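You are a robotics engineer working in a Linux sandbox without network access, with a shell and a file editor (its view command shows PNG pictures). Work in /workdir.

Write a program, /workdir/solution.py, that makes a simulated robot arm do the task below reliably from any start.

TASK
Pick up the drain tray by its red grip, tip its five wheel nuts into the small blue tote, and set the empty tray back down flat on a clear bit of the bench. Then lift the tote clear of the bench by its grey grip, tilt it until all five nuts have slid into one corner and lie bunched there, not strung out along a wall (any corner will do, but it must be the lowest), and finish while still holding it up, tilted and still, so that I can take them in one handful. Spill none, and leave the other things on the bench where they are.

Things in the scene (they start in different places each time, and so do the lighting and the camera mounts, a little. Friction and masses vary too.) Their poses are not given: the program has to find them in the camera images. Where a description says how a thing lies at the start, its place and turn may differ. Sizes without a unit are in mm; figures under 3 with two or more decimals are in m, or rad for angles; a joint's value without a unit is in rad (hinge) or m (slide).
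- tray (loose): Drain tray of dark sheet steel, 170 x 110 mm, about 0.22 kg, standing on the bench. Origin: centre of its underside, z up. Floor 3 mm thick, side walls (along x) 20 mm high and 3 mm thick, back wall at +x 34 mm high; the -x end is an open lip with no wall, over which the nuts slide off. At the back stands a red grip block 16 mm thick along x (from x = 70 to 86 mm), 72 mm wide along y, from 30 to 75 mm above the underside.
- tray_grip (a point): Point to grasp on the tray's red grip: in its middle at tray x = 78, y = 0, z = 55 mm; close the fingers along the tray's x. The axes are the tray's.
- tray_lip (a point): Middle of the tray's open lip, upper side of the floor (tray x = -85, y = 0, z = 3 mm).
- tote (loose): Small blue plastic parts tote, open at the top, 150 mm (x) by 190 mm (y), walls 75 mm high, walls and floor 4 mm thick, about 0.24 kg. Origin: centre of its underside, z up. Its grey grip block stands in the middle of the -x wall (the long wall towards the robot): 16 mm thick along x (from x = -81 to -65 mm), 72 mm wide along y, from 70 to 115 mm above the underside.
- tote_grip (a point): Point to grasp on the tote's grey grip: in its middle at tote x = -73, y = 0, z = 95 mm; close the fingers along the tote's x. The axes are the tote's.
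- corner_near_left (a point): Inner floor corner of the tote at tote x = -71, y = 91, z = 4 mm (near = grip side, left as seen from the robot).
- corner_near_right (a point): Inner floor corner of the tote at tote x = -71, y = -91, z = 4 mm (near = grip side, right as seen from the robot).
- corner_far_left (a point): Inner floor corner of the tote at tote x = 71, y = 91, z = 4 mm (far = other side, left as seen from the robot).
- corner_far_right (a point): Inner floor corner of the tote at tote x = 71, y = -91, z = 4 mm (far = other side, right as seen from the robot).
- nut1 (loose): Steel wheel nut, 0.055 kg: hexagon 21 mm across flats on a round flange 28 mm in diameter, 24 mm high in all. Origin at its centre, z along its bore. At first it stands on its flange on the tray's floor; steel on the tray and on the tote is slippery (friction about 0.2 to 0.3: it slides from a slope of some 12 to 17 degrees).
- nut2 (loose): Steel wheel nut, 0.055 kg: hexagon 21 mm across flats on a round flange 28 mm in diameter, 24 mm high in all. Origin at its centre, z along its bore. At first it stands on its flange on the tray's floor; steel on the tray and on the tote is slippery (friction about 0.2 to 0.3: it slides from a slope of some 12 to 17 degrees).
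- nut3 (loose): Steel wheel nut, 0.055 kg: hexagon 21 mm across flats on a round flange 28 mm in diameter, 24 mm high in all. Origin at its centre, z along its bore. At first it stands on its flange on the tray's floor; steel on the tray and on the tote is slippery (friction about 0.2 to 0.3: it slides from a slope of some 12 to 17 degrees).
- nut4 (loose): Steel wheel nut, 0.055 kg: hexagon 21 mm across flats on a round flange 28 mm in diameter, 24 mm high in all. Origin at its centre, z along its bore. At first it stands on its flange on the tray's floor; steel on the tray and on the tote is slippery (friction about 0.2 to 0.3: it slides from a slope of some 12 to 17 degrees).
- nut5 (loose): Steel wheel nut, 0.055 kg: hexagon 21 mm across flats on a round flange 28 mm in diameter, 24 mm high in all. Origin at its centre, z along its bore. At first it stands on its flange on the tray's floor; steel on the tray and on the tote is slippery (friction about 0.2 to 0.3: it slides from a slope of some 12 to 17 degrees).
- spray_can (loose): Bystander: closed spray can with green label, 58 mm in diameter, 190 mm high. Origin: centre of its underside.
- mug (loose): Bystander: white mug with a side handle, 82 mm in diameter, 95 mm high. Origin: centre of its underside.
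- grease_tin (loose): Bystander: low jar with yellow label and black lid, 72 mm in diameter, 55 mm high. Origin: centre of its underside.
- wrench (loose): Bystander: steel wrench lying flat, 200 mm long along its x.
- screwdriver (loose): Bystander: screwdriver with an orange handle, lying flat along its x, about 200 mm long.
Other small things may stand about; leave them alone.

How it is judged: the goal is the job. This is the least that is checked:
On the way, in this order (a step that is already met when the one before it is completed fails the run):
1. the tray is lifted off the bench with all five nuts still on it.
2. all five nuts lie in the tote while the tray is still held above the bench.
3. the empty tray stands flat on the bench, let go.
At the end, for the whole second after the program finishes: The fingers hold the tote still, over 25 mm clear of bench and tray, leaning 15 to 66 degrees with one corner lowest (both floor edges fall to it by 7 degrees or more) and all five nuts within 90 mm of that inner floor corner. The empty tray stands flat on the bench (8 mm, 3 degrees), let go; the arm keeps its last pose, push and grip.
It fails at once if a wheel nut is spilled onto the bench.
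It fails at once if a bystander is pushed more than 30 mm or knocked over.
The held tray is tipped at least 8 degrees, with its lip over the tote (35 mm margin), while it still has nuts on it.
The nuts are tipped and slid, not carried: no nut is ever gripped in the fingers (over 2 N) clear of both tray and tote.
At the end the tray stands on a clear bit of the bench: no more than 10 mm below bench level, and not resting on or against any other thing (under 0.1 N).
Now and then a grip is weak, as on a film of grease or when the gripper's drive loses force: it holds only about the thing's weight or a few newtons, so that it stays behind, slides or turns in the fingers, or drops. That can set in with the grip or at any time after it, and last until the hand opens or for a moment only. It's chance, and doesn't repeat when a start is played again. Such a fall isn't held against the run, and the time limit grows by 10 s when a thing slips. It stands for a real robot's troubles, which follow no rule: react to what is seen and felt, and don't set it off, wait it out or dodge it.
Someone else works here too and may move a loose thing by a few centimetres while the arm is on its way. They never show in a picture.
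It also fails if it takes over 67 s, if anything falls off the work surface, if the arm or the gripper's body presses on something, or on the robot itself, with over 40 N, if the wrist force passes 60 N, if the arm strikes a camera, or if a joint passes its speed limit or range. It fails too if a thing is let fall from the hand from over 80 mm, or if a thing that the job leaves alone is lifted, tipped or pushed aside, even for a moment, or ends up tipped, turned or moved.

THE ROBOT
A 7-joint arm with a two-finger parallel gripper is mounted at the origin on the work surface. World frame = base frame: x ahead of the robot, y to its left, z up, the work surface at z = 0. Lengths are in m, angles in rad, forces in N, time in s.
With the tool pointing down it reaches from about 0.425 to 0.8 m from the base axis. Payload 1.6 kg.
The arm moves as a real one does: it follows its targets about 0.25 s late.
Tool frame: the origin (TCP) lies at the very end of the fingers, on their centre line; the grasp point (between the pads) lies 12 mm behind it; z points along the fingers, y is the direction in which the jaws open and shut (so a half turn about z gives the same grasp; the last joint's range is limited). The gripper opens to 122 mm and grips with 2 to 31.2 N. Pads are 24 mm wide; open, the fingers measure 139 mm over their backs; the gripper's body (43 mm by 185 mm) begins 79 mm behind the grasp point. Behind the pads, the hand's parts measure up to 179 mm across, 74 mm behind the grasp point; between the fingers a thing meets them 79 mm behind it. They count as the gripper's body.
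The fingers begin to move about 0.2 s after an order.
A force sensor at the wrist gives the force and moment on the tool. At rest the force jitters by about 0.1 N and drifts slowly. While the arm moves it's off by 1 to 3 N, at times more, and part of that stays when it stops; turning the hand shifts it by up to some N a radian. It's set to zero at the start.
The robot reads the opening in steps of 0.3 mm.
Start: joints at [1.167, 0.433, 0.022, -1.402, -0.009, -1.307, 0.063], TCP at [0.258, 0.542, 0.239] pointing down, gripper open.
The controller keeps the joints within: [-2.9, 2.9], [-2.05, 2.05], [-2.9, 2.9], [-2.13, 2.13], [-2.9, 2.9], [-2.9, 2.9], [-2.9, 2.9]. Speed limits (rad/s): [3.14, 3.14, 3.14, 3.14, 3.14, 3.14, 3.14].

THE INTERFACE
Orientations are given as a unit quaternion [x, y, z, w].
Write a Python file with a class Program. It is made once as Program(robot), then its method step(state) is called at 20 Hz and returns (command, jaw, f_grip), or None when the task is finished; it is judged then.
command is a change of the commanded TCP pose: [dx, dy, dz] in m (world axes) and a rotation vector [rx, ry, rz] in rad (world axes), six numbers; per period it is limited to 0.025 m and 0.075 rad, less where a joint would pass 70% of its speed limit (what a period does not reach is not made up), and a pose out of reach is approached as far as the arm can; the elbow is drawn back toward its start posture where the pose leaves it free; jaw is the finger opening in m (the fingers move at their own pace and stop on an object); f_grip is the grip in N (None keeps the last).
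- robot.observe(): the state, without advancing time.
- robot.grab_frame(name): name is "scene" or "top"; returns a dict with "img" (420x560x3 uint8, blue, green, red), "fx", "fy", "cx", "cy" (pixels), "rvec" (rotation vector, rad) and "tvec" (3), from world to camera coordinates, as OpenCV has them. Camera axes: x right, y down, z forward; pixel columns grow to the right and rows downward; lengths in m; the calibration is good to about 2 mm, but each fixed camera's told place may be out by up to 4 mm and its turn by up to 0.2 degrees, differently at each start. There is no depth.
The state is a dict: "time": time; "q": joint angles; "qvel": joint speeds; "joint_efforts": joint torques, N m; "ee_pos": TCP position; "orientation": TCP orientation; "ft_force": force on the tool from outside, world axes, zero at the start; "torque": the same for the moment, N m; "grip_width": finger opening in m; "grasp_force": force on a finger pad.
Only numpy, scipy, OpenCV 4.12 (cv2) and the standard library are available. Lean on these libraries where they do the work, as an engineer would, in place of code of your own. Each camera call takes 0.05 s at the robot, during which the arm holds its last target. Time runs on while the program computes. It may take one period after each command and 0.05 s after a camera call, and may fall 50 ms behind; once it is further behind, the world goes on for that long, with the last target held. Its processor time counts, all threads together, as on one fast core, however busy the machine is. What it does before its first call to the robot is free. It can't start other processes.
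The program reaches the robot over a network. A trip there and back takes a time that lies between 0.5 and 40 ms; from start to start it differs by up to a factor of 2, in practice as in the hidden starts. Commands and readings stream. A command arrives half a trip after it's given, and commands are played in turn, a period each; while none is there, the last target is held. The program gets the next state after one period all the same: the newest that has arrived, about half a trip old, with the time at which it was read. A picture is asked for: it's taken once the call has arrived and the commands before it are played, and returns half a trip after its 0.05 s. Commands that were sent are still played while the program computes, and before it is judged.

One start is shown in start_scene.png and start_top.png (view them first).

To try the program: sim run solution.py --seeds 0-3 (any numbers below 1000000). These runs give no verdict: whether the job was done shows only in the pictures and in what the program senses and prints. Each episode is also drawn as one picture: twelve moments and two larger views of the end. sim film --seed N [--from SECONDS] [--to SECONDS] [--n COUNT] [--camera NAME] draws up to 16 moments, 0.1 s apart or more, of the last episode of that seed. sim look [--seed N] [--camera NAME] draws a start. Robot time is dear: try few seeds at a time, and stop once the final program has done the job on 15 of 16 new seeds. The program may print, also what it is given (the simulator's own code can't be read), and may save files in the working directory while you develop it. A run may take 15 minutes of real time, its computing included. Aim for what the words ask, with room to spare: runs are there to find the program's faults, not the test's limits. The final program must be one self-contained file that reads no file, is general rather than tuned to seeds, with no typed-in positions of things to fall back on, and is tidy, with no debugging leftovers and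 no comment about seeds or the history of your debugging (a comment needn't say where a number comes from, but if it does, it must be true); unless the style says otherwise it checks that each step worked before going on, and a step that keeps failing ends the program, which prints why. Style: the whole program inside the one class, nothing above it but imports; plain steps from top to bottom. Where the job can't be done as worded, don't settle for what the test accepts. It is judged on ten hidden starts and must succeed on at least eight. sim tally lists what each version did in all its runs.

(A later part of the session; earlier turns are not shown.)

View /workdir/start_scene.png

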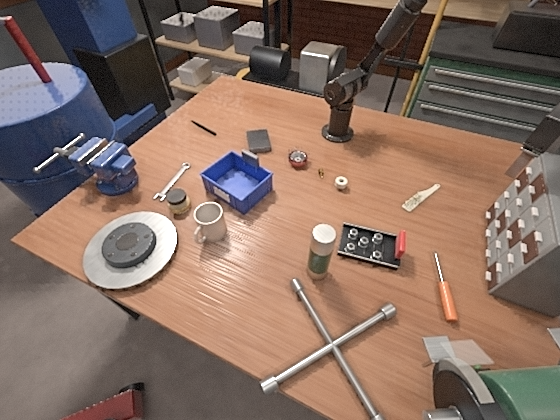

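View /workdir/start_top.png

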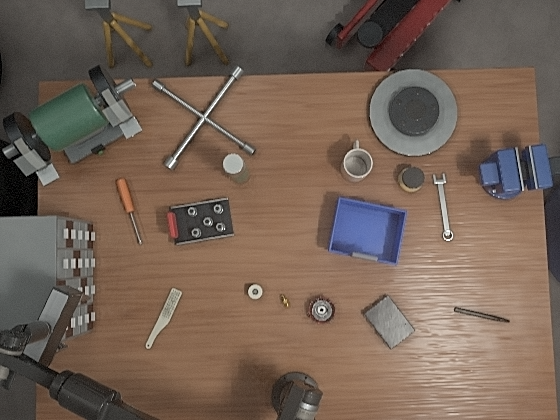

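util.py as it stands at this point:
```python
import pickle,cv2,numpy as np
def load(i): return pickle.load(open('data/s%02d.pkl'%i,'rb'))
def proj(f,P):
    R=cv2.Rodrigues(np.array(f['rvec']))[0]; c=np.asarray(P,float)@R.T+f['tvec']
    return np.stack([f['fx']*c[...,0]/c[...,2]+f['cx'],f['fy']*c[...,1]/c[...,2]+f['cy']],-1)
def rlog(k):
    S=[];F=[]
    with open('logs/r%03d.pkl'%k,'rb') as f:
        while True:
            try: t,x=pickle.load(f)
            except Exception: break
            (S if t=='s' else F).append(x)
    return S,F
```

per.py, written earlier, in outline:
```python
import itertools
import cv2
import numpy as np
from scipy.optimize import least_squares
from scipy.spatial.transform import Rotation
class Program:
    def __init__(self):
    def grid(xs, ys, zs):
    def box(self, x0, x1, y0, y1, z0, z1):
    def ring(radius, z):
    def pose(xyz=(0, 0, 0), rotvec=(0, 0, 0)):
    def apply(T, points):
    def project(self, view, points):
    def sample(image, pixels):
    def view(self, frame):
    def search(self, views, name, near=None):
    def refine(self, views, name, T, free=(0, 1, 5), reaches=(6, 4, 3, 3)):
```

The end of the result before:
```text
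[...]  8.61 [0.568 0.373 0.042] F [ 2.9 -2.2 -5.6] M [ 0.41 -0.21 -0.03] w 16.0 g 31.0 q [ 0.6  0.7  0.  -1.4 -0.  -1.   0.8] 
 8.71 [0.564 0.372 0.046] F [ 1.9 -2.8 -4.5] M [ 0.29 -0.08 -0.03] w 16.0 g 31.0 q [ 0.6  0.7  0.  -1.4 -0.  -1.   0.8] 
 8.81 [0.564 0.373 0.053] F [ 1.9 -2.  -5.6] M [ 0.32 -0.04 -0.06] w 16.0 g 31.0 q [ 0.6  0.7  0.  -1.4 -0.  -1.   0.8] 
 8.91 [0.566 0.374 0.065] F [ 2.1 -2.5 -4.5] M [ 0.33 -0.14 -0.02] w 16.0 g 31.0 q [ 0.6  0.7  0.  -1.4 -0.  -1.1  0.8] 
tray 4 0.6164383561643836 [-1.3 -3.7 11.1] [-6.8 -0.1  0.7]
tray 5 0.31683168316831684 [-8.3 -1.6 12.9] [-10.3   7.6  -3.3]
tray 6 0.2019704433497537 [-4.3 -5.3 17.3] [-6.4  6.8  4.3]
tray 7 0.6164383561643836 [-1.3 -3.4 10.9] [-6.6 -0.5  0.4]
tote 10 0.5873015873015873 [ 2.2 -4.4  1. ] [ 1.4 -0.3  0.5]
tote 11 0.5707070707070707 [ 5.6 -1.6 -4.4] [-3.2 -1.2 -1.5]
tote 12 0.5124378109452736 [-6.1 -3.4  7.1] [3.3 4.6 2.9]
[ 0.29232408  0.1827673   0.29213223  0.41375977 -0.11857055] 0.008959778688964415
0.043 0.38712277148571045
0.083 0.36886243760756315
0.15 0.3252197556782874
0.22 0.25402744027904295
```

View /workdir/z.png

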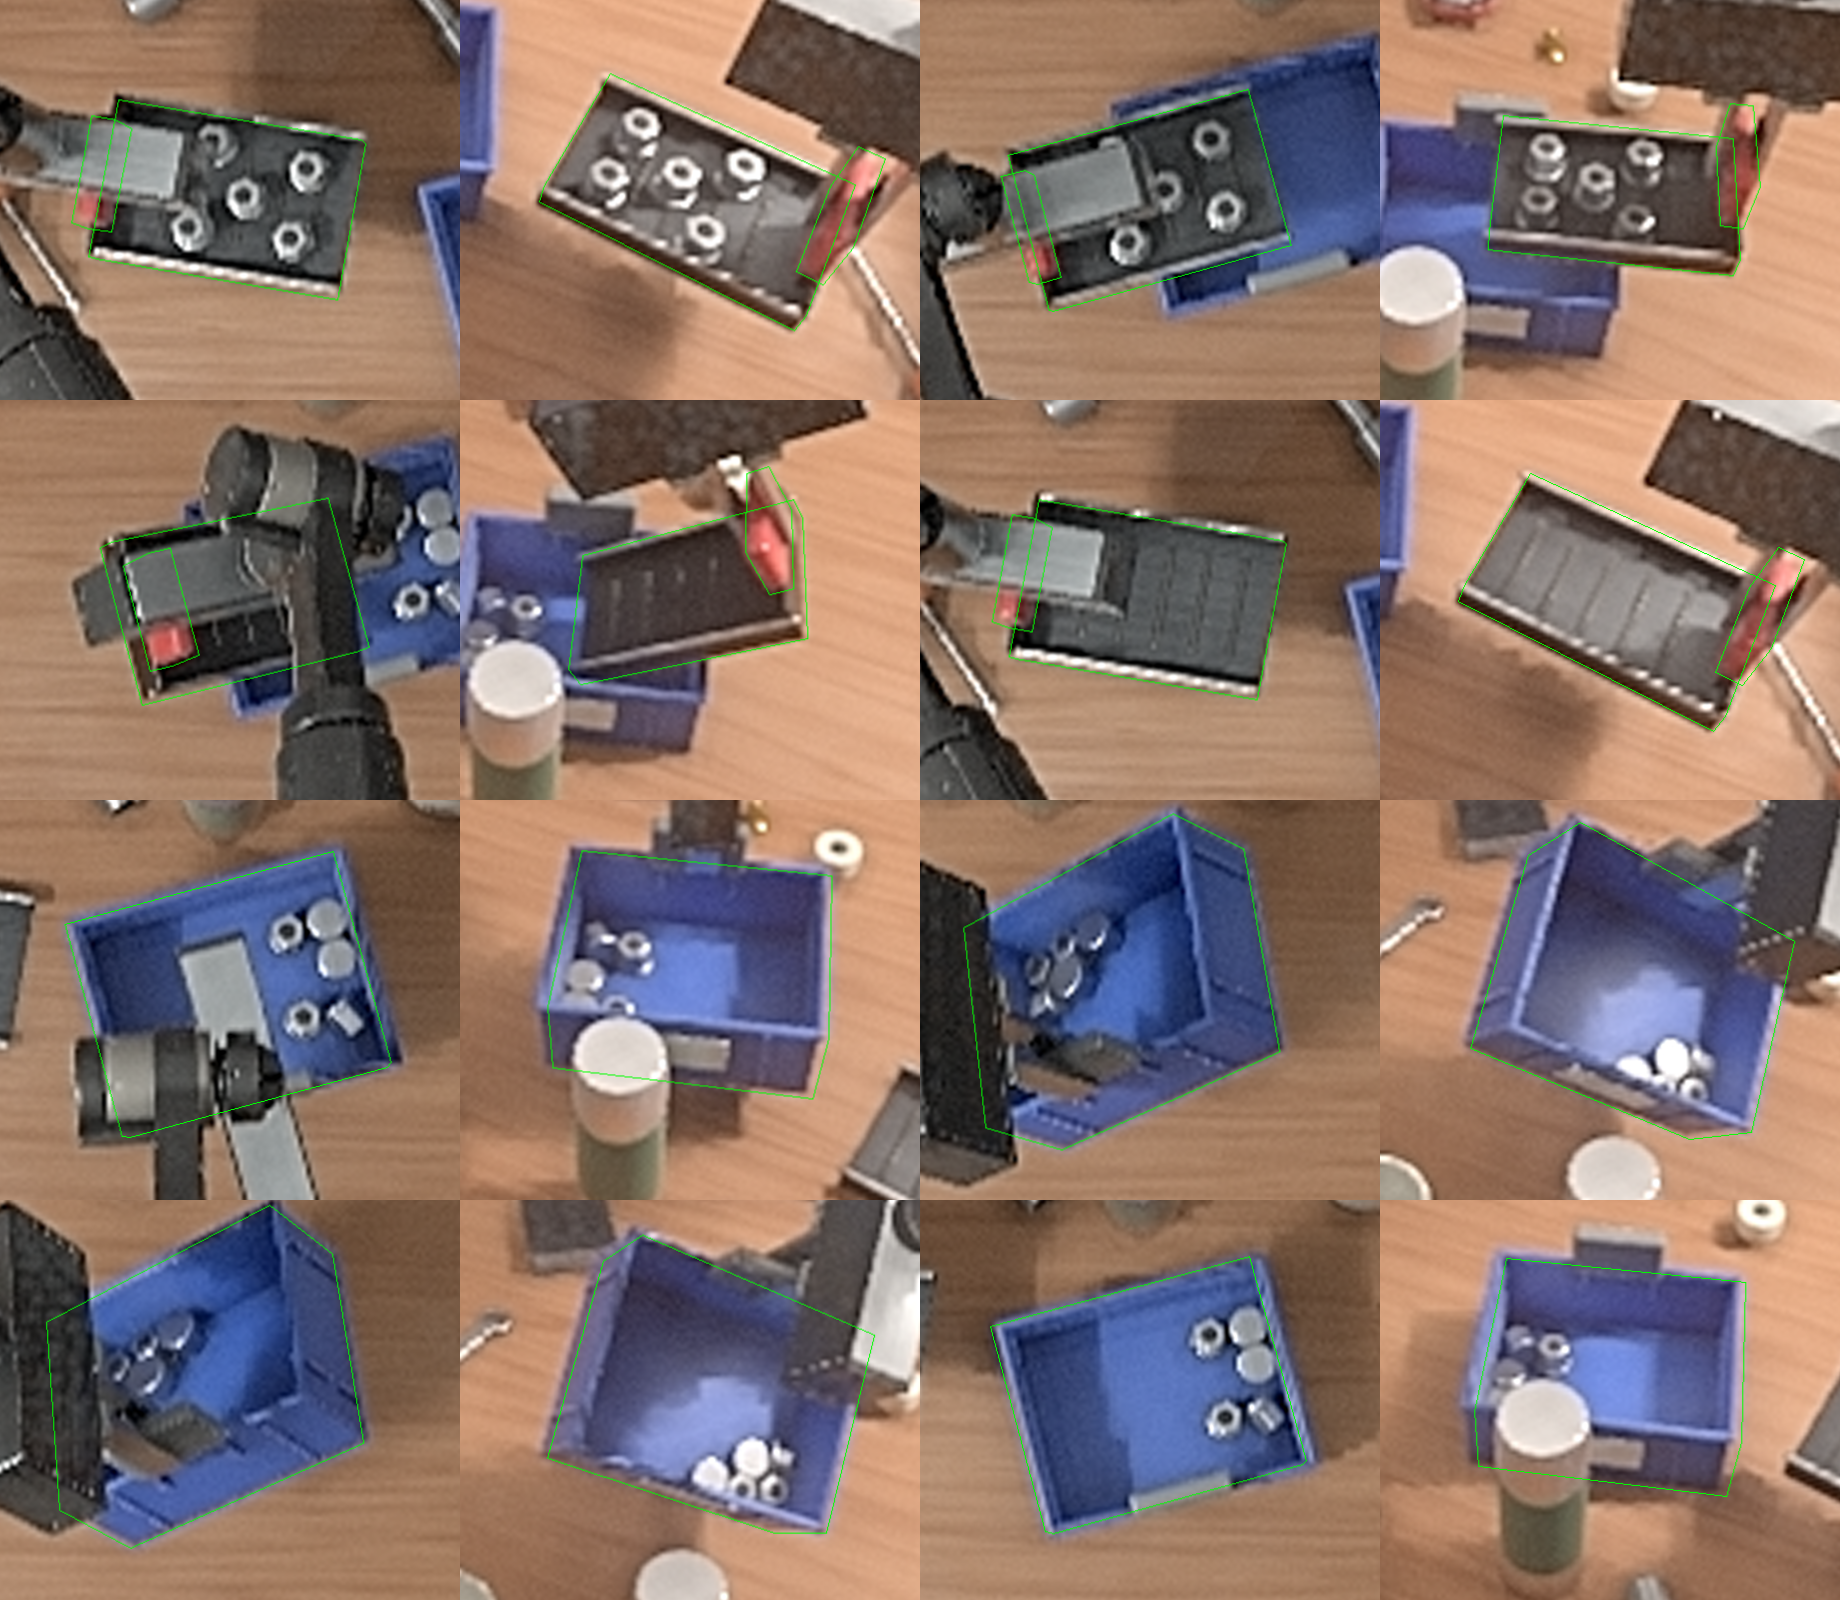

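```bash
cd /workdir; cat > t.py <<'E'
from util import *
from per import Program
p=Program();S,F=rlog(0)
K=lambda n:cv2.getStructuringElement(cv2.MORPH_ELLIPSE,(n,n))
ramp = lambda m, lo, hi: np.clip((m - lo) / (hi - lo), 0, 1)
def maps(f):
    b, g, r = cv2.split(cv2.log(cv2.GaussianBlur(f["img"].astype(np.float32), (0, 0), .7) + 12))
    warm,rosy=r-b,r-2*g+b
    v=p.view(f)
    lab=np.clip(128+150*np.dstack([warm-.4,rosy,(g-4.6)*.5]),0,255).astype(np.uint8)
    dev=(lab.astype(np.float32)-cv2.medianBlur(lab,21))/150
    dark=cv2.morphologyEx(g,cv2.MORPH_BLACKHAT,K(7))
    cl=(np.hypot(dev[...,0],dev[...,1])>.1)|(dark>.4)|(v['grey']>.8)|(v['blue']>.5)
    return cl
t=[]
for f in [load(i)['top'] for i in (0,3,4,5,7,9,10,11)]+[F[10]['f']]:
    im=f['img'].copy();im[maps(f)]=(0,255,0);t.append(im[100:400])
cv2.imwrite('z.png',np.vstack([np.hstack(t[i:i+3]) for i in range(0,9,3)]))
# visual size of the red grip and tote
from scipy.optimize import minimize
E
python3 t.py
```

View /workdir/z.png

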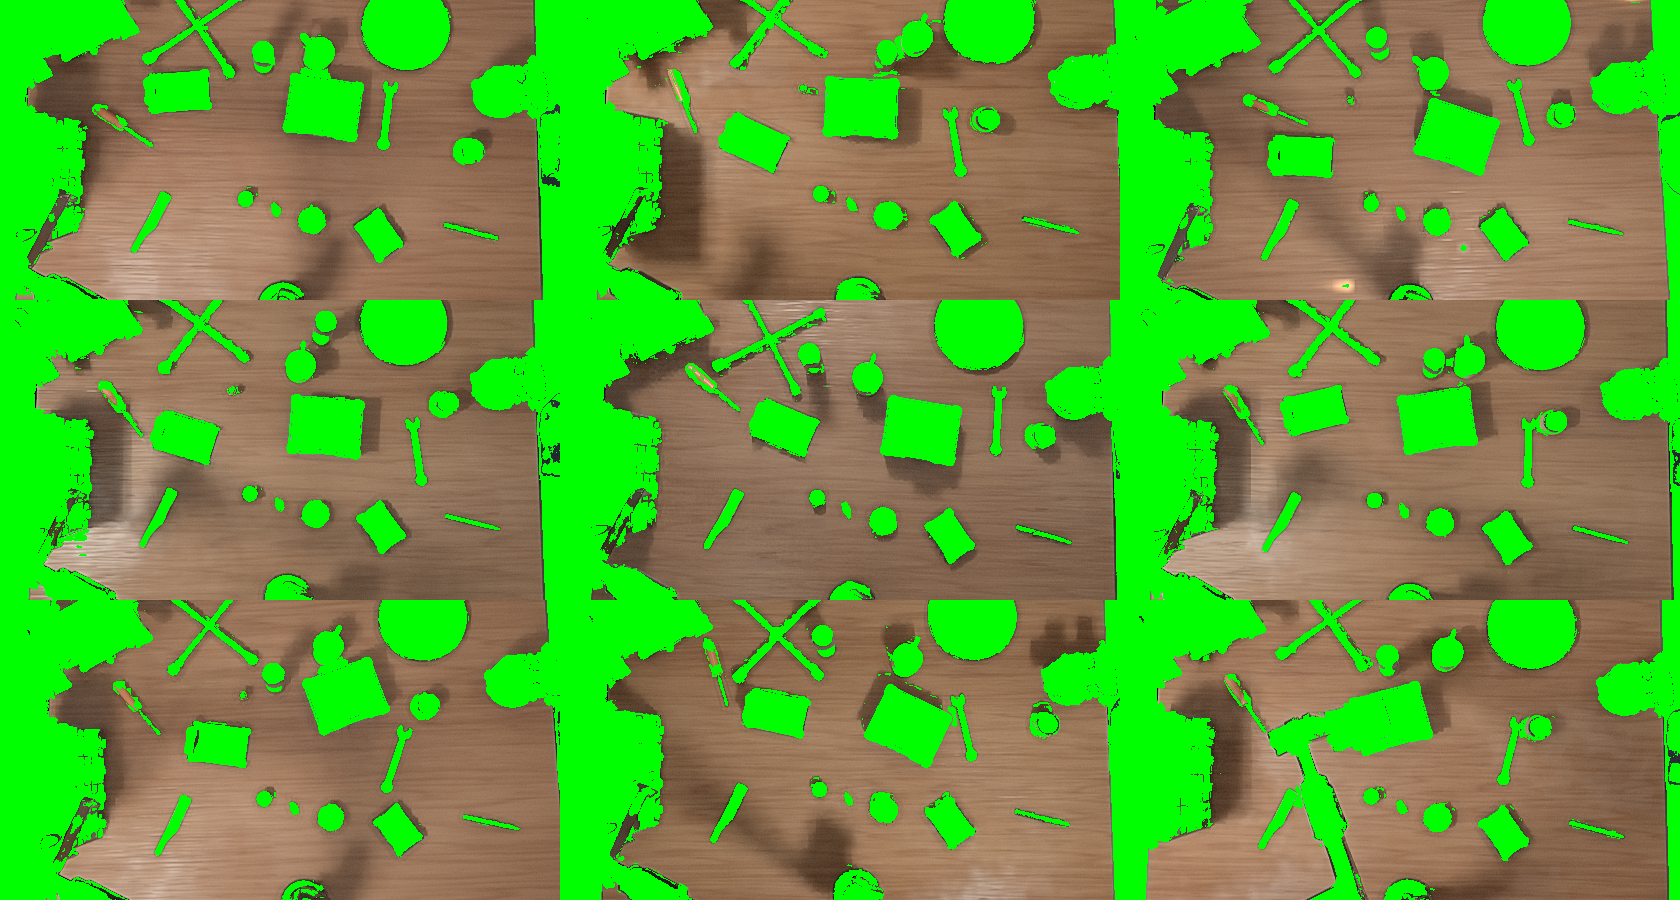

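```bash
cd /workdir; cat > solution.py <<'E'
import itertools

import cv2
import numpy as np
from scipy import ndimage
from scipy.optimize import least_squares
from scipy.spatial.transform import Rotation


class Program:
    """Tips the nuts from the tray into the tote, then holds the tote up with the nuts in one corner.

    Poses are 4x4 matrices, units are m, rad, N and s. Steps that move the arm are generators
    that yield one command per period.
    """

    PERIOD = 0.05
    GRIP = 31.0
    JAW_OPEN = 0.09
    BLOCK = 0.016                    # thickness of both grip blocks
    HOVER = 0.055                    # height above a grasp from which the hand goes down
    CARRY_HEIGHT = 0.10              # of the tray's underside
    POUR_ANGLE = np.radians(29)
    HOLD_HEIGHT = 0.06               # of the tote's lowest point
    HOLD_LEAN = np.radians(48)
    CORNER = np.array([0.071, 0.091])  # far left inner corner, which faces the scene camera when lowest
    BUNCH_RADIUS = 0.083
    TRIES = 4

    class Trouble(Exception):
        """A step did not work."""

    def __init__(self, robot):
        self.robot = robot
        self.models = self.make_models()
        self.state = None
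        self.aim = None              # where the hand is meant to be
        self.trim = np.zeros(6)      # position error that is still to be made up
        self.jaw = self.JAW_OPEN
        self.held = None             # name of the thing in the fingers
        self.in_hand = None          # its pose in the tool frame
        self.at = {}                 # poses of the things that stand on the bench
        self.camera_shift = {"top": np.zeros(3), "scene": np.zeros(3)}
        self.views = None
        self.clutter = None          # where the top camera has seen something on the bench
        self.poured = False
        self.nuts_centre = np.zeros(2)
        self.steps = self.job()

    def step(self, state):
        self.state = state
        try:
            return next(self.steps, None)
        except self.Trouble as why:
            print(f"Stopped: {why}")
            return None

    # ------------------------------------------------------------------ the job

    def job(self):
        self.aim = self.hand()
        self.survey()
        yield from self.attempt(self.empty_tray)
        yield from self.attempt(self.present_nuts)
        print("Done: the tote is held tilted with the nuts bunched in its far left corner.")

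    def attempt(self, action):
        for tries_left in reversed(range(self.TRIES)):
            try:
                return (yield from action())
            except self.Trouble as why:
                print(f"{self.state['time']:.1f} s: {why}")
                yield from self.recover()
                if not tries_left:
                    raise self.Trouble(f"{action.__name__} failed {self.TRIES} times, last because {why}")

    def empty_tray(self):
        yield from self.pick_up("tray", self.CARRY_HEIGHT)
        if not self.poured:
            yield from self.pour()
        yield from self.set_tray_down()

    def present_nuts(self):
        yield from self.pick_up("tote", self.HOLD_HEIGHT)
        yield from self.gather()

    def pick_up(self, name, height):
        # Go down on the grip block, and look again at each stop in case the thing was moved.
        for _ in range(self.TRIES):
            grasp = self.grasp_pose(name)
            yield from self.travel(self.raised(grasp, self.HOVER))
            yield from self.settle()
            self.look()
            if self.distance(grasp, self.grasp_pose(name)) > 0.015:
                continue
            grasp = self.grasp_pose(name)
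            if (yield from self.move(grasp, 0.9, force_limit=8)):
                yield from self.settle()
                self.look()
                if self.distance(grasp, self.grasp_pose(name)) < 0.01:
                    break
            yield from self.move(self.raised(grasp, self.HOVER), 0.7)
        else:
            raise self.Trouble(f"the fingers did not get around the {name}'s grip")

        empty_force = self.state["ft_force"][2]
        self.jaw = 0.0
        yield from self.wait(0.85)
        self.held = name
        self.in_hand = np.linalg.inv(grasp) @ self.at[name]
        self.check_grip()

        yield from self.move(self.raised(grasp, height), 0.6 + 7 * height)
        yield from self.wait(0.3)
        print("DBG weight", name, empty_force - self.state["ft_force"][2])
        if empty_force - self.state["ft_force"][2] < 1.0:
            raise self.Trouble(f"the {name} did not come up with the hand")
        self.look()

    def pour(self):
        for _ in range(self.TRIES):
            tote = self.at["tote"]
            path, tip = self.plan_pour()
            yield from self.follow(path, 0.6 + 5.5 * self.distance(path(0), path(1)))
            yield from self.settle()
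            self.look()
            if self.distance(tote, self.at["tote"]) < 0.006:
                break
        else:
            raise self.Trouble("the tote does not stay in place")

        tipped = 0.0
        for angle in (self.POUR_ANGLE, self.POUR_ANGLE + 0.15):
            yield from self.follow(lambda s: tip(tipped + s * (angle - tipped)), 0.5 + 4 * (angle - tipped))
            tipped = angle
            yield from self.wait(0.6)
            self.look()
            self.poured = not self.nuts_on_tray()
            if self.poured:
                break
        yield from self.follow(lambda s: tip((1 - s) * tipped), 1.4)
        if not self.poured:
            raise self.Trouble("nuts are left on the tray")

    def set_tray_down(self):
        for _ in range(self.TRIES):
            spot = self.plan_set_down()
            path = self.plan_carry([self.raised(spot, self.CARRY_HEIGHT) @ np.linalg.inv(self.in_hand)])[0]
            yield from self.follow(path, 0.6 + 5 * self.distance(path(0), path(1)))
            yield from self.settle()
            self.look()
            if self.room_for_tray([spot])[0] > 0.006:
                break
        else:
            raise self.Trouble("there is no clear bit of bench for the tray")
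        nuts = self.nuts_in_tote()
        print("DBG nuts", (nuts * 1e3).round().tolist())
        if len(nuts):
            self.nuts_centre = nuts.mean(0)

        yield from self.put_down(spot)
        self.look()
        if self.distance(spot, self.at["tray"]) > 0.015:
            raise self.Trouble("the tray is not where it was set down")

    def gather(self):
        # Aim the slope from the nuts straight at the corner, so that they arrive as a heap and not in file.
        towards = self.CORNER - self.nuts_centre
        heading = np.clip(np.arctan2(towards[1], towards[0]), np.radians(30), np.radians(70))
        diagonal = np.pi / 4
        tilt = self.plan_hold(heading)
        start = self.aim
        yield from self.move(tilt(0, heading), 0.1 + 12 * self.distance(start, tilt(0, heading)))
        yield from self.follow(lambda s: tilt(s * self.HOLD_LEAN, heading), 2.6)
        for _ in range(self.TRIES):
            yield from self.follow(lambda s: tilt(self.HOLD_LEAN, heading + s * (diagonal - heading)),
                                   0.5 + 1.2 * abs(diagonal - heading))
            yield from self.settle()
            yield from self.wait(0.4)
            self.look()
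            nuts = self.nuts_in_tote()
            print("DBG final", ((self.CORNER - nuts) * 1e3).round().tolist())
            if not len(nuts):
                raise self.Trouble("no nuts are to be seen in the tote")
            stray = max(self.CORNER - nuts, key=np.linalg.norm)
            if np.linalg.norm(stray) < self.BUNCH_RADIUS:
                yield from self.wait(0.2)
                return
            # Swing the slope away from the wall that the row lies along, which breaks the row up.
            heading = np.radians(105 if stray[1] > stray[0] else -15)
            yield from self.follow(lambda s: tilt(self.HOLD_LEAN, diagonal + s * (heading - diagonal)), 1.8)
            yield from self.wait(0.3)
        raise self.Trouble("the nuts stay strung out")

    def put_down(self, spot):
        """Lowers the held thing on to the bench, lets go, and lifts the hand off it."""
        down = spot @ np.linalg.inv(self.in_hand)
        name, self.held = self.held, None
        yield from self.move(self.raised(down, 0.03), 0.5 + 5 * self.distance(self.aim, down))
        if (yield from self.move(down, 1.0, force_limit=8)):
            yield from self.wait(0.25)
        self.at[name] = spot
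        yield from self.let_go()

    def let_go(self):
        self.held, self.jaw = None, self.JAW_OPEN
        yield from self.wait(0.6)
        yield from self.move(self.raised(self.aim, 0.07), 0.7)
        yield from self.wait(0.15)

    def recover(self):
        name, self.held = self.held, None
        yield from self.wait(0.5)
        self.take_pictures()
        if name and self.state["grip_width"] > self.BLOCK / 2:
            self.held = name
            yield from self.put_down(self.at[name])
        else:
            yield from self.let_go()
        yield from self.wait(0.3)
        self.survey()

    # ------------------------------------------------------------------ planning

    def grasp_pose(self, name):
        """The grasp on the thing's grip block that asks the least turn of the last joint."""
        grip = self.at[name] @ self.pose(self.models[name]["grip"])
        grasps = [grip @ self.pose(turn=(0, 0, a)) @ self.pose((0, 0, -0.012), (np.pi, 0, 0))
                  for a in (np.pi / 2, -np.pi / 2)]
        return min(grasps, key=lambda T: abs(self.gap(self.aim, T)[5]))

    def clearance(self, hand_poses):
        """Room between the hand, with its load, and the tall things; more than 35 mm is no better."""
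        points = np.vstack([self.apply(T, self.models[name]["tall"])
                            for name, T in self.at.items() if name != self.held])
        body = self.box(-0.022, 0.022, -0.093, 0.093, -0.18, -0.086)
        rooms = []
        for T in hand_poses:
            room = 0.035
            for frame, corners in ((T, body), (T @ self.in_hand, self.models[self.held]["parts"][0][1])):
                local = self.apply(np.linalg.inv(frame), points)
                outside = np.maximum(corners[0] - local, local - corners[-1]).clip(0)
                room = min(room, np.linalg.norm(outside, axis=1).min())
            rooms.append(room)
        return (min(rooms) + np.mean(rooms)) / 2

    def plan_carry(self, goals, costs=None):
        """The best path to one of the goals, bowed towards the robot as far as the tall things ask."""
        options = []
        for (i, goal), bow in itertools.product(enumerate(goals), (0, 0.03, 0.06)):
            def path(s, start=self.aim, goal=goal, bow=bow):
                return self.pose((-4 * s * (1 - s) * bow, 0, 0)) @ self.blend(start, goal, s)
            room = self.clearance(map(path, np.linspace(0.1, 1, 10)))
            options.append((room - 0.05 * bow - (costs[i] if costs else 0), path, i))
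        return max(options, key=lambda option: option[0])[1:]

    def plan_pour(self):
        """A path that brings the lip over the tote's middle, and the hand's pose for each tipping angle."""
        tote, hand_in_tray = self.at["tote"], np.linalg.inv(self.in_hand)

        def tip(angle, skew):
            # The lip sinks as the tray tips, just so far that the underside stays off the rim.
            z = max(0.085 if skew else 0.055, self.CARRY_HEIGHT - 0.1 * np.tan(angle))
            lip = tote @ self.pose((0, 0.005, z), (0, 0, np.pi / 2 + skew))
            return lip @ self.pose(turn=(0, -angle, 0)) @ self.pose((0.085, 0, 0)) @ hand_in_tray

        skews = (0, 0.2, 0.4)
        costs = [0.035 - self.clearance([tip(self.POUR_ANGLE, skew)]) + 0.04 * skew for skew in skews]
        path, i = self.plan_carry([tip(0, skew) for skew in skews], costs)
        print("DBG pour", skews[i], costs, self.clearance(map(path, np.linspace(0.1, 1, 10))))
        return path, lambda angle: tip(angle, skews[i])

    def room_for_tray(self, spots):
        """Distance from the tray and the fingers, at each spot, to the nearest other thing."""
        top = self.views[0]
        taken = self.clutter | self.outline(top, self.apply(self.at["tote"], self.models["tote"]["parts"][0][1]))
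        metres_per_pixel = top["eye"][2] / top["focal"]
        room = ndimage.distance_transform_edt(~taken) * metres_per_pixel
        footprint = np.vstack([self.grid(np.linspace(-0.085, 0.085, 15), np.linspace(-0.055, 0.055, 10), 0.01),
                               self.grid((0.1, 0.12), 0, 0.04)])
        points = np.array([self.apply(spot, footprint) for spot in spots])
        return self.sample(room, self.project(top, points)).min(1)

    def plan_set_down(self):
        """A flat pose for the tray near where it stood, with room all round."""
        home = self.at["tray"]
        yaw = np.arctan2(home[1, 0], home[0, 0])
        span = np.arange(-0.09, 0.091, 0.015)
        shifts = self.grid(span, span, (-0.25, 0, 0.25))
        spots = np.array([self.pose((home[0, 3] + x, home[1, 3] + y, 0), (0, 0, yaw + a)) for x, y, a in shifts])
        reach = np.hypot(*(spots @ np.r_[self.models["tray"]["grip"], 1])[:, :2].T)
        score = (np.minimum(self.room_for_tray(spots), 0.04) - 0.1 * np.linalg.norm(shifts * (1, 1, 0.1), axis=1)
                 - (reach < 0.45) - (reach > 0.75))
        print("DBG spot", shifts[score.argmax()], self.room_for_tray([spots[score.argmax()]]))
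        return spots[score.argmax()]

    def plan_hold(self, heading):
        """The hand's pose for each lean and downhill heading of the tote, at a place with room to tilt."""
        tote, hand_in_tote = self.at["tote"], np.linalg.inv(self.in_hand)
        grip, corners = self.models["tote"]["grip"], self.models["tote"]["parts"][0][1]

        def tilt(lean, heading, shift):
            turn = self.pose(grip, (-lean * np.sin(heading), lean * np.cos(heading), 0)) @ self.pose(-grip)
            T = self.pose(shift) @ tote @ turn
            return self.raised(T, self.HOLD_HEIGHT - self.apply(T, corners)[:, 2].min()) @ hand_in_tote

        sweep = [(lean, heading) for lean in np.linspace(0, self.HOLD_LEAN, 5)]
        sweep += [(self.HOLD_LEAN, a) for a in np.radians((-15, 45, 105))]
        shifts = [shift for shift in self.grid((0, -0.02, -0.04), (0, -0.03, 0.03), 0)
                  if not shift.any() or np.hypot(*(self.apply(tote, grip) + shift)[:2]) > 0.425]
        best = max(shifts, key=lambda shift: self.clearance([tilt(*a, shift) for a in sweep])
                   - 0.15 * np.linalg.norm(shift))
        print("DBG hold", best, self.clearance([tilt(*a, best) for a in sweep]))
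        return lambda lean, heading: tilt(lean, heading, best)

    # ------------------------------------------------------------------ moving

    def hand(self):
        return self.pose(self.state["ee_pos"], Rotation.from_quat(self.state["orientation"]).as_rotvec())

    def command(self, target):
        """One period: aims the hand at the target, then checks the grip."""
        trim = self.trim * 0.3
        change = self.gap(self.aim, target) + trim
        self.aim, self.trim = target, self.trim - trim
        yield change, self.jaw, self.GRIP
        if self.held:
            self.check_grip()

    def check_grip(self):
        width, force = self.state["grip_width"], self.state["grasp_force"]
        if abs(width - self.BLOCK) > 0.003 or force < self.GRIP / 2:
            raise self.Trouble(f"the {self.held} is not held firmly ({width * 1e3:.0f} mm, {force:.0f} N)")

    def follow(self, path, duration, force_limit=np.inf):
        """Runs smoothly along path(0..1). Stops and returns False if the hand meets something."""
        count = int(np.ceil(duration / self.PERIOD))
        force = self.state["ft_force"]
        for u in np.arange(1, count + 1) / count:
            yield from self.command(path(u ** 3 * (10 - 15 * u + 6 * u * u)))
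            if np.linalg.norm(self.state["ft_force"] - force) > force_limit:
                yield from self.command(self.hand())
                return False
        return True

    def move(self, goal, duration, force_limit=np.inf):
        start = self.aim
        return (yield from self.follow(lambda s: self.blend(start, goal, s), duration, force_limit))

    def travel(self, goal):
        """Takes the empty hand to the goal, in an arch over the tall things if the way is long."""
        start = self.aim
        length = self.distance(start, goal)
        top = 0.25 if length > 0.1 else 0
        rise, fall = (max(0, top - T[2, 3]) for T in (start, goal))

        def path(s):
            arch = 3 * s * (1 - s) * ((1 - s) * rise + s * fall)
            return self.raised(self.blend(start, goal, s * s * (3 - 2 * s) if top else s), arch)

        yield from self.follow(path, 0.6 + 5 * length + 0.3 * np.linalg.norm(self.gap(start, goal)[3:]))

    def wait(self, duration):
        for _ in range(round(duration / self.PERIOD)):
            yield from self.command(self.aim)

    def settle(self):
        """Waits for the arm to catch up, and makes up what it stays short by."""
        yield from self.wait(0.4)
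        error = self.gap(self.hand(), self.aim)
        if np.linalg.norm(error[:3]) > 0.004 or np.linalg.norm(error[3:]) > 0.015:
            print("DBG trim", self.state["time"], (error * 1e3).round(1))
            self.trim = np.clip(error, -0.03, 0.03)
            yield from self.wait(0.6)

    # ------------------------------------------------------------------ seeing

    def make_models(self):
        """Per thing: a coloured point to search for, marks (colour, weight, points) that score a pose,
        coloured boxes whose outlines are fitted, and the points that stand high enough to be in the way."""
        box, grid, rings, line = self.box, self.grid, self.rings, np.linspace
        tray_grip = box(0.070, 0.086, -0.036, 0.036, 0.030, 0.075)
        return {
            "tray": dict(
                grip=np.array([0.078, 0, 0.055]),
                anchor=("red", (0.078, 0, 0.066)), yaws=np.radians(np.arange(0, 360, 8)), least_score=1.2,
                marks=[("red", 1, grid(0.078, line(-0.028, 0.028, 5), 0.066)),
                       ("grey", 1, grid(line(-0.075, 0.055, 6), line(-0.045, 0.045, 3), 0.01)),
                       ("grey", -0.8, grid(line(-0.075, 0.055, 5), (-0.072, 0.072), 0.01)),
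                       ("grey", -0.2, grid(-0.1, (-0.04, 0, 0.04), 0))],
                parts=[("grey", box(-0.085, 0.085, -0.055, 0.055, 0, 0.02)), ("red", tray_grip)],
                tall=np.vstack([tray_grip, grid(line(-0.085, 0.085, 5), (-0.055, 0, 0.055), 0.02)])),
            "tote": dict(
                grip=np.array([-0.073, 0, 0.095]),
                anchor=("blue", (0, 0, 0.075)), yaws=np.radians(np.arange(-88, 90, 8)), least_score=0.35,
                marks=[("blue", 1, grid(line(-0.058, 0.066, 5), line(-0.086, 0.086, 6), 0.075)),
                       ("blue", -0.5, grid((-0.09, 0.09), line(-0.086, 0.086, 6), 0.075)),
                       ("blue", -0.5, grid(line(-0.066, 0.066, 5), (-0.11, 0.11), 0.075))],
                parts=[("blue", box(-0.075, 0.075, -0.095, 0.095, 0, 0.075))],
                tall=grid(-0.065, line(-0.036, 0.036, 4), (0.1, 0.115)) - (0.015, 0, 0)),
            "can": dict(
                anchor=("white", (0, 0, 0.19)), yaws=np.zeros(1), least_score=0.6,
                marks=[("white", 1, rings(0.019, [0.19])), ("white", -0.8, rings(0.038, [0.19])),
                       ("green", 0.4, grid(0, 0, line(0.04, 0.1, 5)))],
                tall=rings(0.029, line(0.05, 0.19, 8))),
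            "mug": dict(
                anchor=("grey", (0, 0, 0.095)), yaws=np.zeros(1), least_score=1.1,
                marks=[("white", 1, rings(0.038, [0.095])), ("grey", 1, rings(0.025, (0.04, 0.095))),
                       ("grey", -1, rings(0.06, [0.095]))],
                tall=rings(0.045, line(0.055, 0.095, 3))),
        }

    def take_pictures(self):
        frames = {name: self.robot.grab_frame(name) for name in self.camera_shift}
        self.views = [self.make_view(frame, self.camera_shift[name]) for name, frame in frames.items()]

    def make_view(self, frame, shift):
        """A camera's projection, and maps (0..1) of the colours that matter. Ratios make them blind to shade."""
        K = np.array([[frame["fx"], 0, frame["cx"]], [0, frame["fy"], frame["cy"]], [0, 0, 1]])
        world_to_camera = self.pose(frame["tvec"], frame["rvec"]) @ self.pose(shift)
        view = dict(P=K @ world_to_camera[:3], eye=np.linalg.inv(world_to_camera)[:3, 3], focal=frame["fx"])
        b, g, r = cv2.split(cv2.log(cv2.GaussianBlur(frame["img"].astype(np.float32), (0, 0), 0.7) + 12))
        warm, rosy = r - b, r - 2 * g + b
        bench = self.project(view, self.grid(np.arange(0.3, 0.7, 0.02), np.arange(-0.45, 0.45, 0.02), 0))
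        wood_warm, wood_rosy, wood_light = (float(np.median(self.sample(m, bench))) for m in (warm, rosy, g))
        ramp = self.ramp
        view.update(warm=warm, rosy=rosy, light=g, blue=ramp(warm, -0.05, -0.4))
        view["red"] = ramp(rosy - wood_rosy, 0.08, 0.3) * ramp(warm, 0.1, 0.25)
        view["green"] = ramp(rosy, -0.08, -0.2) * ramp(warm, 0.4, 0.25) * (1 - view["blue"])
        view["grey"] = ramp(warm, 0.8 * wood_warm, 0.3 * wood_warm) * ramp(warm, -0.35, -0.15)
        view["white"] = view["grey"] * ramp(g - wood_light, -0.1, 0.15) * ramp(warm, -0.16, -0.08)
        view["wood"] = ramp(abs(warm - wood_warm), 0.25, 0.15) * ramp(abs(rosy - wood_rosy), 0.15, 0.08)
        return view

    def survey(self):
        """Finds everything from scratch. The first time, it also brings the two cameras into agreement."""
        self.take_pictures()
        first = not self.at
        for name, model in self.models.items():
            T, score = self.search(name)
            print("DBG survey", name, round(score, 2), T[:2, 3].round(3), np.degrees(np.arctan2(T[1, 0], T[0, 0])).round())
            if score > model["least_score"]:
                self.at[name] = self.fit(self.views, name, T)[0] if "parts" in model else T
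            elif "parts" in model:
                raise self.Trouble(f"the {name} is not to be seen standing on the bench")
        if first:
            places = np.array([[self.fit([view], name, self.at[name])[0][:3, 3] for name in ("tray", "tote")]
                               for view in self.views])
            for view, name, own in zip(self.views, self.camera_shift, places):
                self.camera_shift[name] = (own - places.mean(0)).mean(0)
                view["P"] = view["P"] @ self.pose(self.camera_shift[name])
            for name in ("tray", "tote"):
                self.at[name] = self.fit(self.views, name, self.at[name])[0]
        self.map_clutter()

    def look(self):
        """Brings the poses up to date, searching only around where the things were."""
        self.take_pictures()
        for name, old in self.at.items():
            model = self.models[name]
            if name == self.held:
                self.check_seat()
            elif "parts" in model:
                T, match = self.fit(self.views, name, old)
                if match < 0.6:
                    other, other_match = self.fit(self.views, name, self.search(name, old)[0])
                    if other_match > match + 0.05:
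                        T, match = other, other_match
                if match < 0.3 or self.distance(T, old) > 0.004:
                    print("DBG look", round(self.state["time"], 1), name, round(match, 2), (self.gap(old, T) * 1e3).round())
                if match > 0.15:
                    self.at[name] = T
            else:
                T, score = self.search(name, old)
                if score > max(model["least_score"], self.score(name, old[None])[0] + 0.3):
                    print("DBG look", round(self.state["time"], 1), name, round(score, 2), (self.gap(old, T) * 1e3).round())
                    self.at[name] = T
        self.map_clutter()

    def check_seat(self):
        T = self.hand() @ self.in_hand
        F, match = self.fit(self.views, self.held, T, (1, 2, 3))
        d = np.linalg.inv(T) @ F
        print("DBG seat", round(self.state["time"], 1), self.held, round(match, 2), (self.gap(np.eye(4), d) * 1e3).round()[1:4])

    def score(self, name, poses):
        total = 0
        for view, (colour, weight, points) in itertools.product(self.views, self.models[name]["marks"]):
            world = points @ poses[:, :3, :3].transpose(0, 2, 1) + poses[:, None, :3, 3]
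            total = total + weight * self.sample(view[colour], self.project(view, world)).mean(1)
        return total / len(self.views)

    def search(self, name, near=None):
        """The best upright pose and its score, on a coarse grid over the bench or around the pose `near`."""
        colour, anchor = self.models[name]["anchor"]
        yaws = self.models[name]["yaws"]
        if near is None:
            spots = self.grid(np.arange(0.35, 0.92, 0.008), np.arange(-0.5, 0.52, 0.008), anchor[2])
        else:
            span = np.arange(-0.072, 0.073, 0.008)
            spots = self.grid(span, span, 0) + self.apply(near, anchor)
            yaws = yaws[np.cos(yaws - np.arctan2(near[1, 0], near[0, 0])) > np.cos(0.45)]
        seen = np.array([self.sample(view[colour], self.project(view, spots)) > 0.5 for view in self.views])
        spots = spots[seen.any(0)]
        if not len(spots):
            return np.eye(4), -np.inf
        turns = np.array([self.pose(turn=(0, 0, yaw)) @ self.pose(-np.array(anchor)) for yaw in yaws])
        poses = np.tile(turns, (len(spots), 1, 1))
        poses[:, :3, 3] += np.repeat(spots, len(yaws), axis=0)
        scores = self.score(name, poses)
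        return poses[scores.argmax()], scores.max()

    def fit(self, views, name, T, free=(0, 1, 5)):
        """Moves the pose, along the free axes, until its outline lies on the thing's edges.
        Returns it with the share of the outline that matches."""
        free = list(free)
        match = 0.0
        for reach in (6, 4, 3):
            found = [self.find_edges(view, colour, corners, T, reach)
                     for view, (colour, corners) in itertools.product(views, self.models[name]["parts"])]
            slopes, offsets, good = (np.concatenate(column) for column in zip(*found))
            if good.sum() < 12:
                return T, 0.0
            A = np.vstack([slopes[good][:, free], np.diag(np.array([30, 30, 30, 3, 3, 3])[free])])
            y = np.r_[offsets[good], np.zeros(len(free))]
            result = least_squares(lambda d: A @ d - y, np.zeros(len(free)), lambda d: A.copy(),
                                   loss="soft_l1", f_scale=0.7, x_scale="jac", ftol=1e-3)
            change = np.zeros(6)
            change[free] = result.x
            T = T @ self.pose(change[:3], change[3:])
            match = np.sum(abs(result.fun[:-len(free)]) < 1.5) / len(good)
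        return T, match

    def find_edges(self, view, colour, corners, T, reach):
        """For points on a box's outline: how they move across it with the pose, how far off the
        colour's edge is (pixels), and whether that is a true edge, not that of something in front."""
        pixels = self.project(view, self.apply(T, corners))
        hull = cv2.convexHull(pixels.astype(np.float32), returnPoints=False)[:, 0]
        points, normals = [], []
        for i, j in zip(hull, np.roll(hull, -1)):
            dx, dy = pixels[j] - pixels[i]
            count = int(np.hypot(dx, dy) / 2.5)
            points.append(np.linspace(corners[i], corners[j], count + 2)[1:-1])
            normals.append(np.tile(np.array([dy, -dx]) / np.hypot(dx, dy), (count, 1)))
        points, normals = np.vstack(points), np.vstack(normals)
        at = self.project(view, self.apply(T, points))
        steps = np.arange(-reach, reach + 0.1, 0.5)
        inner, outer = (self.sample(view[colour], at[:, None] + (steps + side)[:, None] * normals[:, None])
                        for side in (-1.5, 1.5))
        strength = (inner - outer).max(1)
        peak = (inner - outer - 0.7 * strength[:, None]).clip(1e-9)
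        offsets = peak @ steps / peak.sum(1)
        beyond = at + (offsets[:, None] + 3.5) * normals
        good = (strength > 0.4) & (self.sample(view["wood"], beyond) > 0.3)
        moved = [self.project(view, self.apply(T @ self.pose(d[:3], d[3:]), points)) for d in 1e-4 * np.eye(6)]
        return ((np.array(moved) - at) * normals).sum(2).T / 1e-4, offsets, good

    def map_clutter(self):
        """Marks what is not bare bench, the tray apart. Where the arm hides it, the old marks stay."""
        top = self.views[0]
        hues = np.clip(128 + 150 * np.dstack([top["warm"] - 0.4, top["rosy"]]), 0, 255).astype(np.uint8)
        odd_hue = np.hypot(*(m.astype(np.float32) - cv2.medianBlur(m, 21) for m in cv2.split(hues))) > 15
        dark_spot = cv2.morphologyEx(top["light"], cv2.MORPH_BLACKHAT, self.disc(7)) > 0.4
        clutter = odd_hue | dark_spot | (top["grey"] > 0.8) | (top["blue"] > 0.5)
        if self.clutter is not None:
            blobs = ndimage.label(clutter)[0]
            hand = self.outline(top, self.apply(self.hand(), self.box(-0.02, 0.02, -0.09, 0.09, -0.3, -0.09)))
            hidden = np.isin(blobs, np.unique(blobs[hand & clutter]))
            clutter = np.where(ndimage.binary_dilation(hidden, iterations=3), self.clutter, clutter)
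        if self.held != "tray":
            corners = np.vstack([corners for _, corners in self.models["tray"]["parts"]])
            clutter &= ~ndimage.binary_dilation(self.outline(top, self.apply(self.at["tray"], corners)), iterations=5)
        self.clutter = clutter

    def nuts_on_tray(self):
        return False

    def nuts_in_tote(self):
        """Centres (tote x, y) of the nuts: from above if the tote stands, from the scene camera if it is held."""
        if self.held == "tote":
            view = self.views[1]
            T = self.fit([view], "tote", self.hand() @ self.in_hand, (0, 1))[0]
        else:
            view, T = self.views[0], self.at["tote"]
        floor = cv2.morphologyEx(view["warm"], cv2.MORPH_OPEN, self.disc(25))
        metal = self.ramp((view["warm"] - floor) / np.maximum(-floor, 0.25), 0.35, 0.65)
        xs, ys = np.arange(-0.070, 0.071, 0.002), np.arange(-0.090, 0.091, 0.002)
        points = self.grid(xs, ys, 0.018)
        pixels = self.project(view, self.apply(T, points))
        rim = self.outline(view, self.apply(T, self.grid((-0.069, 0.069), (-0.089, 0.089), 0.075)))
        plan = self.sample(metal * rim, pixels).reshape(len(xs), len(ys))
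        nuts = []
        while len(nuts) < 7:
            cover = cv2.filter2D(plan, -1, self.disc(11) / self.disc(11).sum(), borderType=cv2.BORDER_CONSTANT)
            i, j = np.unravel_index(cover.argmax(), cover.shape)
            if cover[i, j] < 0.4:
                break
            nuts.append((xs[i], ys[j]))
            cv2.circle(plan, (int(j), int(i)), 8, 0, -1)
        return np.array(nuts).reshape(-1, 2)

    # ------------------------------------------------------------------ geometry and image helpers

    @staticmethod
    def pose(place=(0, 0, 0), turn=(0, 0, 0)):
        T = np.eye(4)
        T[:3, :3] = cv2.Rodrigues(np.array(turn, float))[0]
        T[:3, 3] = place
        return T

    @staticmethod
    def apply(T, points):
        return np.asarray(points) @ T[:3, :3].T + T[:3, 3]

    @staticmethod
    def gap(A, B):
        """The shift and the rotation vector, in world axes, that take pose A to pose B."""
        return np.r_[B[:3, 3] - A[:3, 3], Rotation.from_matrix(B[:3, :3] @ A[:3, :3].T).as_rotvec()]

    def distance(self, A, B):
        """How far apart two poses are; a turn counts as its sweep at 0.1 m."""
        return np.linalg.norm(self.gap(A, B) * (1, 1, 1, 0.1, 0.1, 0.1))

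    def blend(self, A, B, share):
        change = share * self.gap(A, B)
        T = self.pose(turn=change[3:]) @ A
        T[:3, 3] = A[:3, 3] + change[:3]
        return T

    def raised(self, T, height):
        return self.pose((0, 0, height)) @ T

    @staticmethod
    def grid(xs, ys, zs):
        return np.stack(np.meshgrid(xs, ys, zs, indexing="ij"), -1).reshape(-1, 3).astype(float)

    def box(self, x0, x1, y0, y1, z0, z1):
        return self.grid((x0, x1), (y0, y1), (z0, z1))

    @staticmethod
    def rings(radius, heights):
        angles = np.linspace(0, 2 * np.pi, 12, endpoint=False)
        return np.array([(radius * np.cos(a), radius * np.sin(a), z) for z in heights for a in angles])

    @staticmethod
    def project(view, points):
        rays = np.asarray(points) @ view["P"][:, :3].T + view["P"][:, 3]
        return rays[..., :2] / rays[..., 2:]

    def outline(self, view, points):
        """Mask of the convex hull of the points, as the camera sees it."""
        mask = np.zeros(view["light"].shape, np.uint8)
        cv2.fillConvexPoly(mask, cv2.convexHull(self.project(view, points).round().astype(np.int32)), 1)
        return mask > 0

    @staticmethod
    def sample(image, pixels):
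        return ndimage.map_coordinates(image, pixels.reshape(-1, 2).T[::-1], order=1).reshape(pixels.shape[:-1])

    @staticmethod
    def ramp(values, zero_at, one_at):
        return np.clip((values - zero_at) / (one_at - zero_at), 0, 1)

    @staticmethod
    def disc(size):
        return cv2.getStructuringElement(cv2.MORPH_ELLIPSE, (size, size))
E
cat > t.py <<'E'
from util import *
from solution import Program
import time
for i in range(12):
    d=load(i)
    class Rb:
        def grab_frame(s,n): return d[n]
    p=Program(Rb());p.state=d['st'];p.aim=p.hand();t=time.process_time();p.survey();t1=time.process_time();p.look();t2=time.process_time()
    G=p.grasp_pose('tray');p.held='tray';p.in_hand=np.linalg.inv(G)@p.at['tray'];p.aim=p.raised(G,.1)
    p.plan_pour();t3=time.process_time();p.plan_set_down();t4=time.process_time()
    G=p.grasp_pose('tote');p.held='tote';p.in_hand=np.linalg.inv(G)@p.at['tote'];p.plan_hold(1.)
    print(i,'times',np.diff([t,t1,t2,t3,t4,time.process_time()]).round(2),p.camera_shift['top'].round(4))
E
OMP_NUM_THREADS=1 python3 t.py
```

```text
DBG survey tray 1.92 [0.614 0.302] 96.0
DBG survey tote 0.93 [ 0.566 -0.1  ] -8.0
DBG survey can 1.0 [0.694 0.06 ] 0.0
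DBG survey mug 1.64 [ 0.718 -0.092] 0.0
DBG pour 0 [np.float64(0.009627999474058083), np.float64(0.02575342302734754), np.float64(0.04385424410991803)] 0.023731431807728354
DBG spot [-0.015  0.     0.   ] [0.04577448]
DBG hold [-0.02  0.    0.  ] 0.03370810959745281
0 times [1.25 0.25 0.03 0.05 0.02] [0.0004 0.0023 0.    ]
DBG survey tray 1.95 [0.56  0.295] 80.0
DBG survey tote 0.95 [0.526 0.052] 16.0
DBG survey can 0.95 [0.678 0.06 ] 0.0
DBG survey mug 1.75 [ 0.71  -0.108] 0.0
DBG pour 0 [np.float64(0.009627999474058138), np.float64(0.025753423027347594), np.float64(0.04385424410991814)] 0.029339021361780914
DBG spot [ 0.015  0.03  -0.25 ] [0.03690074]
DBG hold [-0.02  0.    0.  ] 0.035
1 times [0.94 0.45 0.04 0.06 0.02] [0.0027 0.0001 0.    ]
DBG survey tray 1.95 [0.566 0.142] 96.0
DBG survey tote 0.85 [ 0.486 -0.108] -8.0
DBG survey can 1.13 [0.702 0.06 ] 0.0
DBG survey mug 1.84 [ 0.702 -0.044] 0.0
DBG pour 0 [np.float64(0.00962799947405808), np.float64(0.025753423027347483), np.float64(0.043854244109918075)] 0.02932165557274382
DBG spot [ 0.   -0.03 -0.25] [0.03043944]
DBG hold [0. 0. 0.] 0.035
2 times [1.06 0.1  0.07 0.07 0.01] [ 0.0023 -0.0008  0.    ]
DBG survey tray 1.96 [0.444 0.302] 64.0
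DBG survey tote 0.96 [ 0.55  -0.004] 0.0
DBG survey can 1.13 [ 0.686 -0.076] 0.0
DBG survey mug 1.74 [ 0.742 -0.156] 0.0
DBG pour 0 [np.float64(0.009627999474058138), np.float64(0.02575342302734765), np.float64(0.04385424410991802)] 0.02023644608063229
DBG spot [0. 0. 0.] [0.05547321]
DBG hold [-0.02  0.    0.  ] 0.035
3 times [0.36 0.08 0.04 0.07 0.02] [ 0.005  -0.0002  0.    ]
DBG survey tray 1.86 [0.443 0.31 ] 88.0
DBG survey tote 0.94 [ 0.486 -0.14 ] -16.0
DBG survey can 1.0 [0.75  0.076] 0.0
DBG survey mug 1.49 [ 0.67  -0.084] 0.0
DBG pour 0 [np.float64(0.00962799947405802), np.float64(0.025753423027347594), np.float64(0.04385424410991807)] 0.018778768945112198
DBG spot [0. 0. 0.] [0.04071486]
DBG hold [0. 0. 0.] 0.035
4 times [0.39 0.18 0.05 0.07 0.01] [0.0015 0.0008 0.    ]
DBG survey tray 1.98 [0.462 0.298] 72.0
DBG survey tote 0.87 [ 0.494 -0.108] 0.0
DBG survey can 1.17 [ 0.774 -0.1  ] 0.0
DBG survey mug 1.71 [ 0.67  -0.036] 0.0
DBG pour 0 [np.float64(0.00962799947405808), np.float64(0.025753423027347594), np.float64(0.04385424410991818)] 0.024217331475546708
DBG spot [ 0.015 -0.015  0.   ] [0.04190821]
DBG hold [0. 0. 0.] 0.035
5 times [0.76 0.07 0.04 0.11 0.01] [0.0038 0.0012 0.    ]
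DBG survey tray 1.96 [0.539 0.254] 88.0
DBG survey tote 0.92 [0.526 0.004] 0.0
DBG survey can 1.04 [ 0.678 -0.028] 0.0
DBG survey mug 1.66 [ 0.758 -0.116] 0.0
DBG pour 0 [np.float64(0.00962799947405808), np.float64(0.025753423027347594), np.float64(0.043854244109918075)] 0.028657580983329378
DBG spot [0. 0. 0.] [0.06179915]
DBG hold [0. 0. 0.] 0.033717760924656774
6 times [0.63 0.33 0.04 0.1  0.02] [0.0021 0.0011 0.    ]
DBG survey tray 1.87 [0.5   0.214] 64.0
DBG survey tote 0.84 [ 0.502 -0.18 ] -8.0
DBG survey can 1.12 [0.694 0.132] 0.0
DBG survey mug 1.8 [ 0.646 -0.028] 0.0
DBG pour 0 [np.float64(0.009627999474058027), np.float64(0.02575342302734765), np.float64(0.043854244109918186)] 0.024943020810644208
DBG spot [-0.015  0.     0.25 ] [0.04394392]
DBG hold [0. 0. 0.] 0.035
7 times [0.72 0.14 0.04 0.13 0.02] [ 0.0066 -0.0022  0.    ]
DBG survey tray 1.85 [0.574 0.238] 96.0
DBG survey tote 0.71 [ 0.566 -0.084] 0.0
DBG survey can 0.89 [ 0.718 -0.028] 0.0
DBG survey mug 1.55 [ 0.718 -0.172] 0.0
DBG pour 0 [np.float64(0.009627999474058076), np.float64(0.025753423027347594), np.float64(0.04385424410991824)] 0.028818772421644375
DBG spot [0. 0. 0.] [0.04870552]
DBG hold [0. 0. 0.] 0.035
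8 times [0.33 0.08 0.05 0.06 0.02] [ 0.0004 -0.0003  0.    ]
DBG survey tray 1.96 [0.561 0.288] 104.0
DBG survey tote 0.95 [ 0.534 -0.068] 8.0
DBG survey can 1.14 [ 0.686 -0.044] 0.0
DBG survey mug 1.62 [ 0.702 -0.156] 0.0
DBG pour 0 [np.float64(0.009627999474058083), np.float64(0.02575342302734754), np.float64(0.04385424410991809)] 0.0294591228562241
DBG spot [0. 0. 0.] [0.05523364]
DBG hold [-0.02  0.    0.  ] 0.035
9 times [0.35 0.07 0.04 0.05 0.02] [0.005  0.0015 0.    ]
DBG survey tray 1.87 [0.464 0.239] 80.0
DBG survey tote 0.97 [ 0.59  -0.132] 16.0
DBG survey can 0.99 [0.638 0.068] 0.0
DBG survey mug 1.6 [ 0.726 -0.084] 0.0
DBG pour 0 [np.float64(0.009627999474058086), np.float64(0.025753423027347427), np.float64(0.04385424410991807)] 0.025697139104908055
DBG spot [0. 0. 0.] [0.05106681]
DBG hold [-0.02 -0.03  0.  ] 0.034923342824341196
10 times [0.29 0.09 0.03 0.05 0.02] [ 0.0003 -0.0003  0.    ]
DBG survey tray 1.99 [0.52  0.231] 80.0
DBG survey tote 0.87 [ 0.486 -0.148] -24.0
DBG survey can 1.01 [0.718 0.084] 0.0
DBG survey mug 1.61 [ 0.67  -0.148] 0.0
DBG pour 0 [np.float64(0.009627999474058187), np.float64(0.02575342302734754), np.float64(0.04385424410991817)] 0.021727141845792296
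DBG spot [ 0.    -0.015  0.   ] [0.03941672]
DBG hold [0. 0. 0.] 0.035
11 times [0.41 0.07 0.03 0.05 0.01] [ 0.0026 -0.0001  0.    ]
```

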